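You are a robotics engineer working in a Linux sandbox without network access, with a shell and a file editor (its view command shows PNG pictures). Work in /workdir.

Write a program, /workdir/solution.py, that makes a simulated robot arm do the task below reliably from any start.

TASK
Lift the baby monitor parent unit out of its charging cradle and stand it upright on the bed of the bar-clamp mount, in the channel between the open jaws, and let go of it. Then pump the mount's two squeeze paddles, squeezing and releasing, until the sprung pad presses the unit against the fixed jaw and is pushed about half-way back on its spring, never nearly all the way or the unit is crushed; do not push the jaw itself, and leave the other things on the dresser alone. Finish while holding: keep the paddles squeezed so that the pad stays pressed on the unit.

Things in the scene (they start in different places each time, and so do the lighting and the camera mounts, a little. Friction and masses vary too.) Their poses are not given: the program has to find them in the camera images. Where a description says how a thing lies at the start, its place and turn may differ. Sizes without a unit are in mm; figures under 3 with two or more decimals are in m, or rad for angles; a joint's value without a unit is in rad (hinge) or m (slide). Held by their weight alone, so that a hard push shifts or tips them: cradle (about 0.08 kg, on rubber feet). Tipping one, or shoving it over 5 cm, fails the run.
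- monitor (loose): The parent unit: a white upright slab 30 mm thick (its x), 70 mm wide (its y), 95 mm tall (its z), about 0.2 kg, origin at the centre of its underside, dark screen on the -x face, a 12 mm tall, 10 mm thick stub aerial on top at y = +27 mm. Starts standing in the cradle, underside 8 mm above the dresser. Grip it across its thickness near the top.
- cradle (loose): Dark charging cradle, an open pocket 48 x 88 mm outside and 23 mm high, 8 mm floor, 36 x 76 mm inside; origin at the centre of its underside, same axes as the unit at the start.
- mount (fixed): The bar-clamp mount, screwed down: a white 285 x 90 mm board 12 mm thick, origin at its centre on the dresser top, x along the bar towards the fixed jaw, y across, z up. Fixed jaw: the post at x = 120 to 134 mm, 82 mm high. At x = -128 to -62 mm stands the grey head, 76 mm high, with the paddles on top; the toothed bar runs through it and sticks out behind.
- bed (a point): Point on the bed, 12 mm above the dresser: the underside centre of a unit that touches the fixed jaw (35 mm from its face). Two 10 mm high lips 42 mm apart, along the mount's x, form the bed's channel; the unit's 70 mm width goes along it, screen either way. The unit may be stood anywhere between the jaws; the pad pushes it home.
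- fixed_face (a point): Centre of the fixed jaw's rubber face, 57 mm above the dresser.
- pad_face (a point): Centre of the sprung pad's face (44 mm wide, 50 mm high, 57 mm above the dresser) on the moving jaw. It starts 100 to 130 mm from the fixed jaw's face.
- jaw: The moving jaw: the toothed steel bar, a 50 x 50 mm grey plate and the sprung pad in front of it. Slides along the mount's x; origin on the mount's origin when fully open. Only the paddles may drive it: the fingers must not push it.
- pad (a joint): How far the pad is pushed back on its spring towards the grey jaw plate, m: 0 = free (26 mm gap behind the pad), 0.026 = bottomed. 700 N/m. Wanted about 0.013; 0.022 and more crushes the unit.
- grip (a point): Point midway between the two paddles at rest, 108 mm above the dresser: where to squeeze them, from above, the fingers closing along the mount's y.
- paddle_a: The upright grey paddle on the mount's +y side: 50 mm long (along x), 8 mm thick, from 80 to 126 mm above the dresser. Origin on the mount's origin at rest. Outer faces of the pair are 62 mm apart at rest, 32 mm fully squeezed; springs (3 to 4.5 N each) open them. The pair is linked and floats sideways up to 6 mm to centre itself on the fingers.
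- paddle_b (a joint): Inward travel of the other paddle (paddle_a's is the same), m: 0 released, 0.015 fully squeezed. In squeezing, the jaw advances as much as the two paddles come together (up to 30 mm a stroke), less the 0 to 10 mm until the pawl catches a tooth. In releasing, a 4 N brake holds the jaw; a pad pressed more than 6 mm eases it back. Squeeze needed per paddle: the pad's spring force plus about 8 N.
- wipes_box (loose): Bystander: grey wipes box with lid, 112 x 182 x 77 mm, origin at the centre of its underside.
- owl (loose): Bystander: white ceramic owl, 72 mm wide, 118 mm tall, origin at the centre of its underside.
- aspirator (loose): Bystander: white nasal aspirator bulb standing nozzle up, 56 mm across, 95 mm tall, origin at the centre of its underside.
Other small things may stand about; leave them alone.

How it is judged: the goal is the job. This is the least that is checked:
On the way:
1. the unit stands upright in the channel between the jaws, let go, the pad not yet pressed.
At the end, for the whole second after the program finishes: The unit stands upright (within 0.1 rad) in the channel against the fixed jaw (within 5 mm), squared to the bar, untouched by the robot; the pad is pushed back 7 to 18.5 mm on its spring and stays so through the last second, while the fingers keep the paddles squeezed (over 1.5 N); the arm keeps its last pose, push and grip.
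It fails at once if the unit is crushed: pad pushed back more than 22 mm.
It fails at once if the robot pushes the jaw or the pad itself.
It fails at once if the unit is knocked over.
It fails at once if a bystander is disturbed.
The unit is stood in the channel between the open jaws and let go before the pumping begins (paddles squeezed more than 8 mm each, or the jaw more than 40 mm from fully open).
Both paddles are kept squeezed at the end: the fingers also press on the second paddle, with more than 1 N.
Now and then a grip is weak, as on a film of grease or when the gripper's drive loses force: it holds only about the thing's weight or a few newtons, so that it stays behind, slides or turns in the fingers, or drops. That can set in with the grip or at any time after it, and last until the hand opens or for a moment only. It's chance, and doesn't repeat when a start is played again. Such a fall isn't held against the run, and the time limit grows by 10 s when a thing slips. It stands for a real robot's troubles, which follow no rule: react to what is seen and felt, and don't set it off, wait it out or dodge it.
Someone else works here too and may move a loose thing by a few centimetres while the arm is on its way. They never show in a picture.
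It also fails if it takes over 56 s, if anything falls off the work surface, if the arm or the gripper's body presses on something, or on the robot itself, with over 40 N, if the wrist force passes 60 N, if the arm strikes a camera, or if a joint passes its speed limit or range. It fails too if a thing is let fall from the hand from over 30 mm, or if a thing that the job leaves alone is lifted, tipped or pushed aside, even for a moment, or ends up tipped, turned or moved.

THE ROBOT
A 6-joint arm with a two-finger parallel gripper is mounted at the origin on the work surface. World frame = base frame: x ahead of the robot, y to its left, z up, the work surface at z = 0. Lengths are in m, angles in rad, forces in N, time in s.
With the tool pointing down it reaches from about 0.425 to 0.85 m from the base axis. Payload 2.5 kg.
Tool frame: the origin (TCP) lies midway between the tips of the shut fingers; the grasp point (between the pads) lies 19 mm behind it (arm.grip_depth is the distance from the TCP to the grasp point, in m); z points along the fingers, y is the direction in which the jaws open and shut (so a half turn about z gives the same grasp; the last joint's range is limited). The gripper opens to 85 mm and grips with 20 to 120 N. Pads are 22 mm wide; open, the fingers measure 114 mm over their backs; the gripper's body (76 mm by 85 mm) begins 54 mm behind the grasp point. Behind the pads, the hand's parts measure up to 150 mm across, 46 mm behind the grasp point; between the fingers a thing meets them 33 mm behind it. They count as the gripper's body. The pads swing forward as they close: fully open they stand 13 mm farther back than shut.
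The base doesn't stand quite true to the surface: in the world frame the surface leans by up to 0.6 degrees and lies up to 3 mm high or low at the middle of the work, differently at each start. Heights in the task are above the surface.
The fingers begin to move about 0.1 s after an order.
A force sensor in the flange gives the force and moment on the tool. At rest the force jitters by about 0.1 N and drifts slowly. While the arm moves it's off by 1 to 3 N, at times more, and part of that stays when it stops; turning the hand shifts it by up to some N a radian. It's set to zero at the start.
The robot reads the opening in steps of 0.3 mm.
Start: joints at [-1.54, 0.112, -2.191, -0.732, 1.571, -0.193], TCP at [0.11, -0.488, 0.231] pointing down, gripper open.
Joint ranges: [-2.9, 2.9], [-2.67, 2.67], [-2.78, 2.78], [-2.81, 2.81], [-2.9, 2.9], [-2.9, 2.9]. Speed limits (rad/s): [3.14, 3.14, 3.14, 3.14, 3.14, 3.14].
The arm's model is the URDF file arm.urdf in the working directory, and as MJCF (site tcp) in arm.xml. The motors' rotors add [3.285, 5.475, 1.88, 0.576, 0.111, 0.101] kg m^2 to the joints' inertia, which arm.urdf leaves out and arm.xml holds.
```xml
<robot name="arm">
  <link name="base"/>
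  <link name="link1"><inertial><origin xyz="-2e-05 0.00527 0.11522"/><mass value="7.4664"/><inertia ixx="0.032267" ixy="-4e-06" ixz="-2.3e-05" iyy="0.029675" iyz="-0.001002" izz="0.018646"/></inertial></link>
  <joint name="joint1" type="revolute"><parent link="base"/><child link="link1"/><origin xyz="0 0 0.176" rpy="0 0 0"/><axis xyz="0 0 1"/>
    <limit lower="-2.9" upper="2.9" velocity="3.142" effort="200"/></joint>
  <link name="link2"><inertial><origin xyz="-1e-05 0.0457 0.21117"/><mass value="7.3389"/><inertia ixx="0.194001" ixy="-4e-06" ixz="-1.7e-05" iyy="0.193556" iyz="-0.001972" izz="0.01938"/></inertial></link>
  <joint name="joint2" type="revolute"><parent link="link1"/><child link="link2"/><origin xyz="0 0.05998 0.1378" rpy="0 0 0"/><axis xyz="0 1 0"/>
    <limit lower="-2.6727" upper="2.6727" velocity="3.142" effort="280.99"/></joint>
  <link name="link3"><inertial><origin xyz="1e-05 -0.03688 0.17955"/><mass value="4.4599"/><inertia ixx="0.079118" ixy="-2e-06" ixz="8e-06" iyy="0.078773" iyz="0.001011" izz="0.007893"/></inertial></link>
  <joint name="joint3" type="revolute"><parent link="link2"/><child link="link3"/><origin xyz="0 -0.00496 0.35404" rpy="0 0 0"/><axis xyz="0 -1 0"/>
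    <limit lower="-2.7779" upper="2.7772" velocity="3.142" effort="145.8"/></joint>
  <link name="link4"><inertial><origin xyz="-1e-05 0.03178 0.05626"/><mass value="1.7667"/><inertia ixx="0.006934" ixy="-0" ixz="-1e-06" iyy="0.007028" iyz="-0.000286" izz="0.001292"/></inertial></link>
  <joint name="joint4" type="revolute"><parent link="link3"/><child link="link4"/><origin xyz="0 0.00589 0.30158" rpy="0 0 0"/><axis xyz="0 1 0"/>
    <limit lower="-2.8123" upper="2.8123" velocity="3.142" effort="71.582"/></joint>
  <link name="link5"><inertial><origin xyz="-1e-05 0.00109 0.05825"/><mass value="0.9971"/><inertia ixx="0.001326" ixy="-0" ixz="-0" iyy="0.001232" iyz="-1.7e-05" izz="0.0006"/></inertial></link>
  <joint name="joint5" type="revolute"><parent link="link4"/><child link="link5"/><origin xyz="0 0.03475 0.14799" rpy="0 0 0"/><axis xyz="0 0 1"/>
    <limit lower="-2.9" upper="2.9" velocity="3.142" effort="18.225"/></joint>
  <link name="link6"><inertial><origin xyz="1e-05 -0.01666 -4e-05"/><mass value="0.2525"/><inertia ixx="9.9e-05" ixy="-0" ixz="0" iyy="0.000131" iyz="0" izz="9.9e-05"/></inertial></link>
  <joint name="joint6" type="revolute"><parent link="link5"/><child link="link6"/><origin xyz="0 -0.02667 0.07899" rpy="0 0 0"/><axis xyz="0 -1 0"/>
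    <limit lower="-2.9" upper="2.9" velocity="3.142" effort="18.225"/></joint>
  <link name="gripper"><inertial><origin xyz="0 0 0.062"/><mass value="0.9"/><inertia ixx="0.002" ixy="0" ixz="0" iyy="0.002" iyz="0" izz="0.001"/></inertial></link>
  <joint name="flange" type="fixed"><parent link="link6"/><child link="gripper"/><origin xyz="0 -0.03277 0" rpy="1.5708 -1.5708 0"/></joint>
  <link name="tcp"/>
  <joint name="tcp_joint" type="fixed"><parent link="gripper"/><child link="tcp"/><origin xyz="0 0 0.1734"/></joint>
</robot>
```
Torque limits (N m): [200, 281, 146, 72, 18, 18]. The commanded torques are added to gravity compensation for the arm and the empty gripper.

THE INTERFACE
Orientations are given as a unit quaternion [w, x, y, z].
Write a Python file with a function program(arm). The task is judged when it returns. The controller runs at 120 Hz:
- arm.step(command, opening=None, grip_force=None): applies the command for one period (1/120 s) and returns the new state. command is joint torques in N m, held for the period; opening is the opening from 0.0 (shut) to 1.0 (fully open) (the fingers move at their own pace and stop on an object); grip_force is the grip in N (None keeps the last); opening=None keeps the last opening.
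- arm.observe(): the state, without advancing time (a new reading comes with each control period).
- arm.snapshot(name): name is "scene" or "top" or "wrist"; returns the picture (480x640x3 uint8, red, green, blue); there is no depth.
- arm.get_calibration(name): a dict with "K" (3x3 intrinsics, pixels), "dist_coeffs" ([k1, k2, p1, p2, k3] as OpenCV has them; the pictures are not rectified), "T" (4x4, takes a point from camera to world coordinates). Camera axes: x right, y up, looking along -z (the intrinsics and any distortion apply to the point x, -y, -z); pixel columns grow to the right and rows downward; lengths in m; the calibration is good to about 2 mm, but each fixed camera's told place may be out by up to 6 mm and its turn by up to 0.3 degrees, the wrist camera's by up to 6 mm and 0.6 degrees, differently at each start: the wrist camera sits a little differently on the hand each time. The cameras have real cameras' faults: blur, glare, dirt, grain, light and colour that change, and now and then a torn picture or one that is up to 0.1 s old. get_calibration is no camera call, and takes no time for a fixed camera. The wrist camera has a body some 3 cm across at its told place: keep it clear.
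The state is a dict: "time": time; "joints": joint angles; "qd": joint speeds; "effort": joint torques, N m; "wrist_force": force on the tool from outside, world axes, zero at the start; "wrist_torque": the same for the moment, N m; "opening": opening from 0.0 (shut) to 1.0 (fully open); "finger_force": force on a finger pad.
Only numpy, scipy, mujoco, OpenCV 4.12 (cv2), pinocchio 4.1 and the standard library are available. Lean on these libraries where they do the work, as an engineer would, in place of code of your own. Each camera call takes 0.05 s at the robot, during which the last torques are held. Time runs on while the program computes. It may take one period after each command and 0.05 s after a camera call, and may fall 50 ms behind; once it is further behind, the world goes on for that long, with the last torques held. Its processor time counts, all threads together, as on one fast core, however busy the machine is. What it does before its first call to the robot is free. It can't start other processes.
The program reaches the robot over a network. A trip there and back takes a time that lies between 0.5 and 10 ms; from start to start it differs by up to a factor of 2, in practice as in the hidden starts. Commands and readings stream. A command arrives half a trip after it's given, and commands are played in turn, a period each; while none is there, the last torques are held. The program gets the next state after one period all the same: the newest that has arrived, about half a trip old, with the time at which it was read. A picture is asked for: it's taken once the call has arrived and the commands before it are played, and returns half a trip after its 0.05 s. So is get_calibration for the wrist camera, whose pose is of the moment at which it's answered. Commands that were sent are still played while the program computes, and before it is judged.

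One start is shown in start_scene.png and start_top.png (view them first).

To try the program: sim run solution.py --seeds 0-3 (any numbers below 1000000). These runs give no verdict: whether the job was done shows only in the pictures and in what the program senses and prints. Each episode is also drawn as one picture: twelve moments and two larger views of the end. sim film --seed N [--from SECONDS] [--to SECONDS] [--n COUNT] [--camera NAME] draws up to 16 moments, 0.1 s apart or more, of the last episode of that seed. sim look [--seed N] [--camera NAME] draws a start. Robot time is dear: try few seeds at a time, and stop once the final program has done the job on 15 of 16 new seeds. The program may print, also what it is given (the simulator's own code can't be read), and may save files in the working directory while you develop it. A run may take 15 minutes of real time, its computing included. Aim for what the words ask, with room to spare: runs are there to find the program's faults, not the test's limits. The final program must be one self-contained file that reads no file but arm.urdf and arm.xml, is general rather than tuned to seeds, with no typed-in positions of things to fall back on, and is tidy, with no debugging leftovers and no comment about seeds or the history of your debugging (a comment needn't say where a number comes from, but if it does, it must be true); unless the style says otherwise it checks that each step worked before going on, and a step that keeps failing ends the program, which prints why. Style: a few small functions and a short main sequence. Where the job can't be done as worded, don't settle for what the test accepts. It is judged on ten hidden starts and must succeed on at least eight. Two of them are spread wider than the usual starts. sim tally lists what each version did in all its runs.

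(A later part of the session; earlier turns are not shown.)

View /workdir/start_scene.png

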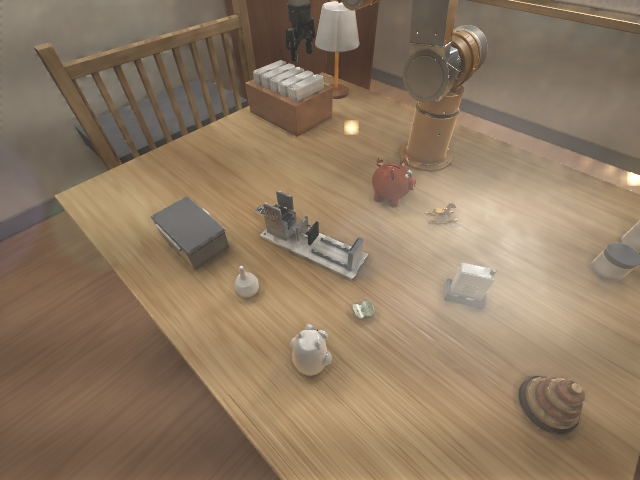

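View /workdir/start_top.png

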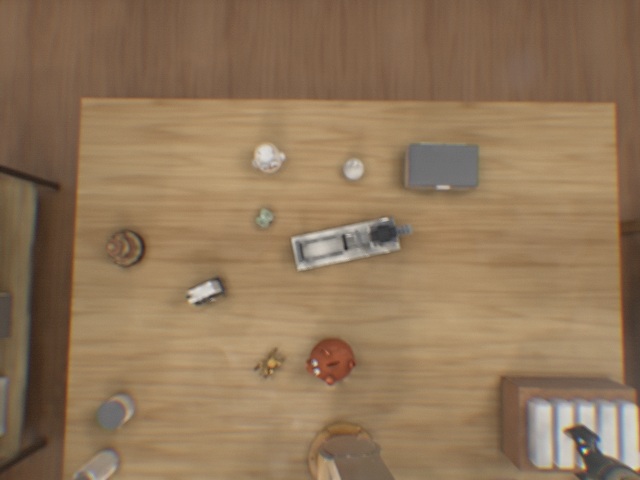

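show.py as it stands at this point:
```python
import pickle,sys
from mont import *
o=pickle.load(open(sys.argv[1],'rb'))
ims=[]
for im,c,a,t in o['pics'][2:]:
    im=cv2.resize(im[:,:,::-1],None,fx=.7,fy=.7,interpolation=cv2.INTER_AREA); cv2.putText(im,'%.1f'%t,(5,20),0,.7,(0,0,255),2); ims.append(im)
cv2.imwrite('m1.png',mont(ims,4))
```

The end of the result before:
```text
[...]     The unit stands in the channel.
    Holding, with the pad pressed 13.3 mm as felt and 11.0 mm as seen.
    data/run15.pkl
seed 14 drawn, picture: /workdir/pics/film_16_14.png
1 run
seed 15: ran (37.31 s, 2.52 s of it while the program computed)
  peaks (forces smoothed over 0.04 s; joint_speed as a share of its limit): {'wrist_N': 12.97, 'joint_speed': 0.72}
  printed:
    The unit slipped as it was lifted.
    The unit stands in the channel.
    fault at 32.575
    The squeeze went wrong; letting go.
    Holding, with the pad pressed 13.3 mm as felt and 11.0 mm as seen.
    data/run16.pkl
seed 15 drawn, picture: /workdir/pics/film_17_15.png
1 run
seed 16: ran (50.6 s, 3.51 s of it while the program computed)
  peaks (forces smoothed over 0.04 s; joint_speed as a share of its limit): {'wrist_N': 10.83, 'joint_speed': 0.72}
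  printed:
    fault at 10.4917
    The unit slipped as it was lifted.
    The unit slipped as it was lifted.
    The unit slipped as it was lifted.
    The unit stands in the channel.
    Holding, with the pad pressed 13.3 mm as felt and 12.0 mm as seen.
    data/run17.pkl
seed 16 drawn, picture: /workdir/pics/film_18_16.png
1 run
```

```bash
cd /workdir; python show.py data/run16.pkl; cp m1.png m2.png;  python show.py data/run17.pkl; python -c "
import pickle,numpy as np
np.set_printoptions(precision=1,suppress=True,linewidth=170)
for n in (16,17):
  o=pickle.load(open(f'data/run{n}.pkl','rb')); last=None
  for op,f,s in o['steps'][::14]:
    if op==0 and s['time']<(14 if n==16 else 30): print('%.2f %.1f %.1f %.1f'%(s['time'],op*85,s['opening']*85,s['finger_force']),s['wrist_force'])
"
```

View /workdir/m2.png

View /workdir/m1.png

```text
9.34 0.0 69.8 0.0 [-2.  -3.3  0.6]
9.46 0.0 67.5 0.0 [-1.9 -3.2  0.6]
9.57 0.0 50.9 0.0 [-2.  -3.2  0.6]
9.69 0.0 33.1 0.0 [-2.  -3.   0.3]
9.81 0.0 29.4 28.6 [-2.  -3.1  0.9]
9.93 0.0 29.4 28.5 [-2.2 -2.9  1. ]
10.21 0.0 29.7 13.5 [-1.3 -2.5 -0.1]
10.32 0.0 29.4 33.2 [-2.5 -3.   0.5]
10.44 0.0 29.4 33.3 [-3.9 -4.3 -5.3]
10.72 0.0 29.4 33.3 [-1.7 -3.4 -2.5]
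10.84 0.0 29.4 33.3 [-1.8 -3.  -1.7]
11.12 0.0 29.4 33.3 [-2.2 -3.  -2.1]
11.23 0.0 29.4 33.3 [-2.  -3.4 -1.6]
11.35 0.0 29.4 33.3 [-1.7 -3.7 -1.9]
11.47 0.0 29.4 33.3 [-1.4 -3.4 -1.4]
11.58 0.0 29.4 33.3 [-1.6 -3.4 -1.3]
9.73 0.0 69.8 0.0 [-1.6  5.7  0.3]
9.85 0.0 54.7 0.0 [-1.3  5.2  0.3]
9.97 0.0 37.1 0.0 [-1.   5.8  0.3]
10.08 0.0 29.7 28.4 [-1.4  5.7  0.9]
10.20 0.0 29.7 28.1 [-1.3  5.7 -2.2]
10.32 0.0 29.7 28.1 [-1.1  5.9 -2.4]
10.82 0.0 31.0 0.1 [-1.1  6.6  1.8]
15.74 0.0 69.8 0.0 [-1.2  5.8  1. ]
15.86 0.0 55.7 0.0 [-1.1  6.   0.5]
15.97 0.0 38.1 0.0 [-1.2  5.7  0.4]
16.09 0.0 29.7 28.4 [-1.8  5.6  1.8]
16.21 0.0 29.7 28.2 [-1.1  5.4  1.4]
16.32 0.0 29.7 17.9 [-0.6  6.2  0.5]
16.60 0.0 29.7 11.0 [-3.1  4.8 -3.6]
16.72 0.0 29.7 8.6 [1.8 6.9 2.1]
16.83 0.0 29.7 12.9 [-1.3  5.3  0.4]
16.95 0.0 29.7 13.5 [-0.6  5.8  0.8]
17.07 0.0 29.7 14.0 [-0.   6.5  2.1]
17.18 0.0 29.7 16.4 [-0.6  6.   2.2]
17.30 0.0 29.7 14.8 [-1.4  5.6  1.9]
17.42 0.0 29.7 13.1 [-1.4  5.4  1.9]
17.53 0.0 29.7 13.0 [-1.4  5.8  1.5]
17.65 0.0 29.7 13.0 [-0.9  5.7  1.6]
17.77 0.0 29.7 13.0 [-1.6  5.6  1.5]
17.88 0.0 29.7 13.0 [-1.9  5.2  1.1]
22.81 0.0 69.8 0.0 [-1.3  5.3 -0.1]
22.93 0.0 59.4 0.0 [-1.4  5.7 -0.5]
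23.04 0.0 42.2 0.0 [-1.2  5.7 -0.3]
23.16 0.0 29.7 26.5 [-1.   6.  -1.4]
23.27 0.0 29.7 26.8 [-1.3  5.6  0.5]
23.39 0.0 29.7 26.8 [-1.1  5.8  0.7]
23.67 0.0 29.7 26.4 [-1.4  4.8 -5.9]
23.78 0.0 29.7 26.5 [1.1 7.  4.2]
23.90 0.0 29.7 26.4 [-1.9  5.6 -4.1]
24.18 0.0 29.7 26.4 [-0.9  5.3 -4. ]
24.30 0.0 29.7 26.4 [-0.7  5.8 -3.6]
24.42 0.0 29.7 26.4 [-0.8  6.4 -0.9]
24.53 0.0 29.7 26.4 [-1.3  6.1 -0.2]
24.65 0.0 29.7 26.4 [-1.   5.7 -1.9]
24.77 0.0 29.4 26.8 [-0.7  5.8 -1.4]
25.05 0.0 29.4 26.8 [-1.4  5.8 -1.8]
25.33 0.0 29.4 26.8 [-1.3  5.5 -2.1]
25.45 0.0 29.4 26.8 [-1.6  5.4 -2. ]
25.57 0.0 29.4 26.8 [-1.1  5.9 -0.9]
25.68 0.0 29.4 26.8 [-1.2  5.3 -1.8]
25.80 0.0 29.4 26.8 [-1.5  5.5 -1.3]
25.92 0.0 29.4 26.8 [-1.   5.9 -2.1]
26.03 0.0 29.4 26.8 [-1.4  5.2 -1.9]
26.15 0.0 29.4 26.8 [-1.6  5.9 -2.2]
26.27 0.0 29.4 26.8 [-1.4  5.7 -2.1]
26.38 0.0 29.4 26.8 [-0.8  6.1 -2.5]
26.50 0.0 29.4 26.8 [-1.4  5.6 -2.4]
26.62 0.0 29.4 26.8 [-1.2  5.4 -2.2]
26.73 0.0 29.4 26.8 [-1.2  6.1 -1.9]
26.85 0.0 29.4 26.8 [-1.1  5.8 -1.5]
26.97 0.0 29.4 26.8 [-1.   5.3 -1.5]
27.08 0.0 29.4 26.8 [-1.   5.4 -1.7]
```

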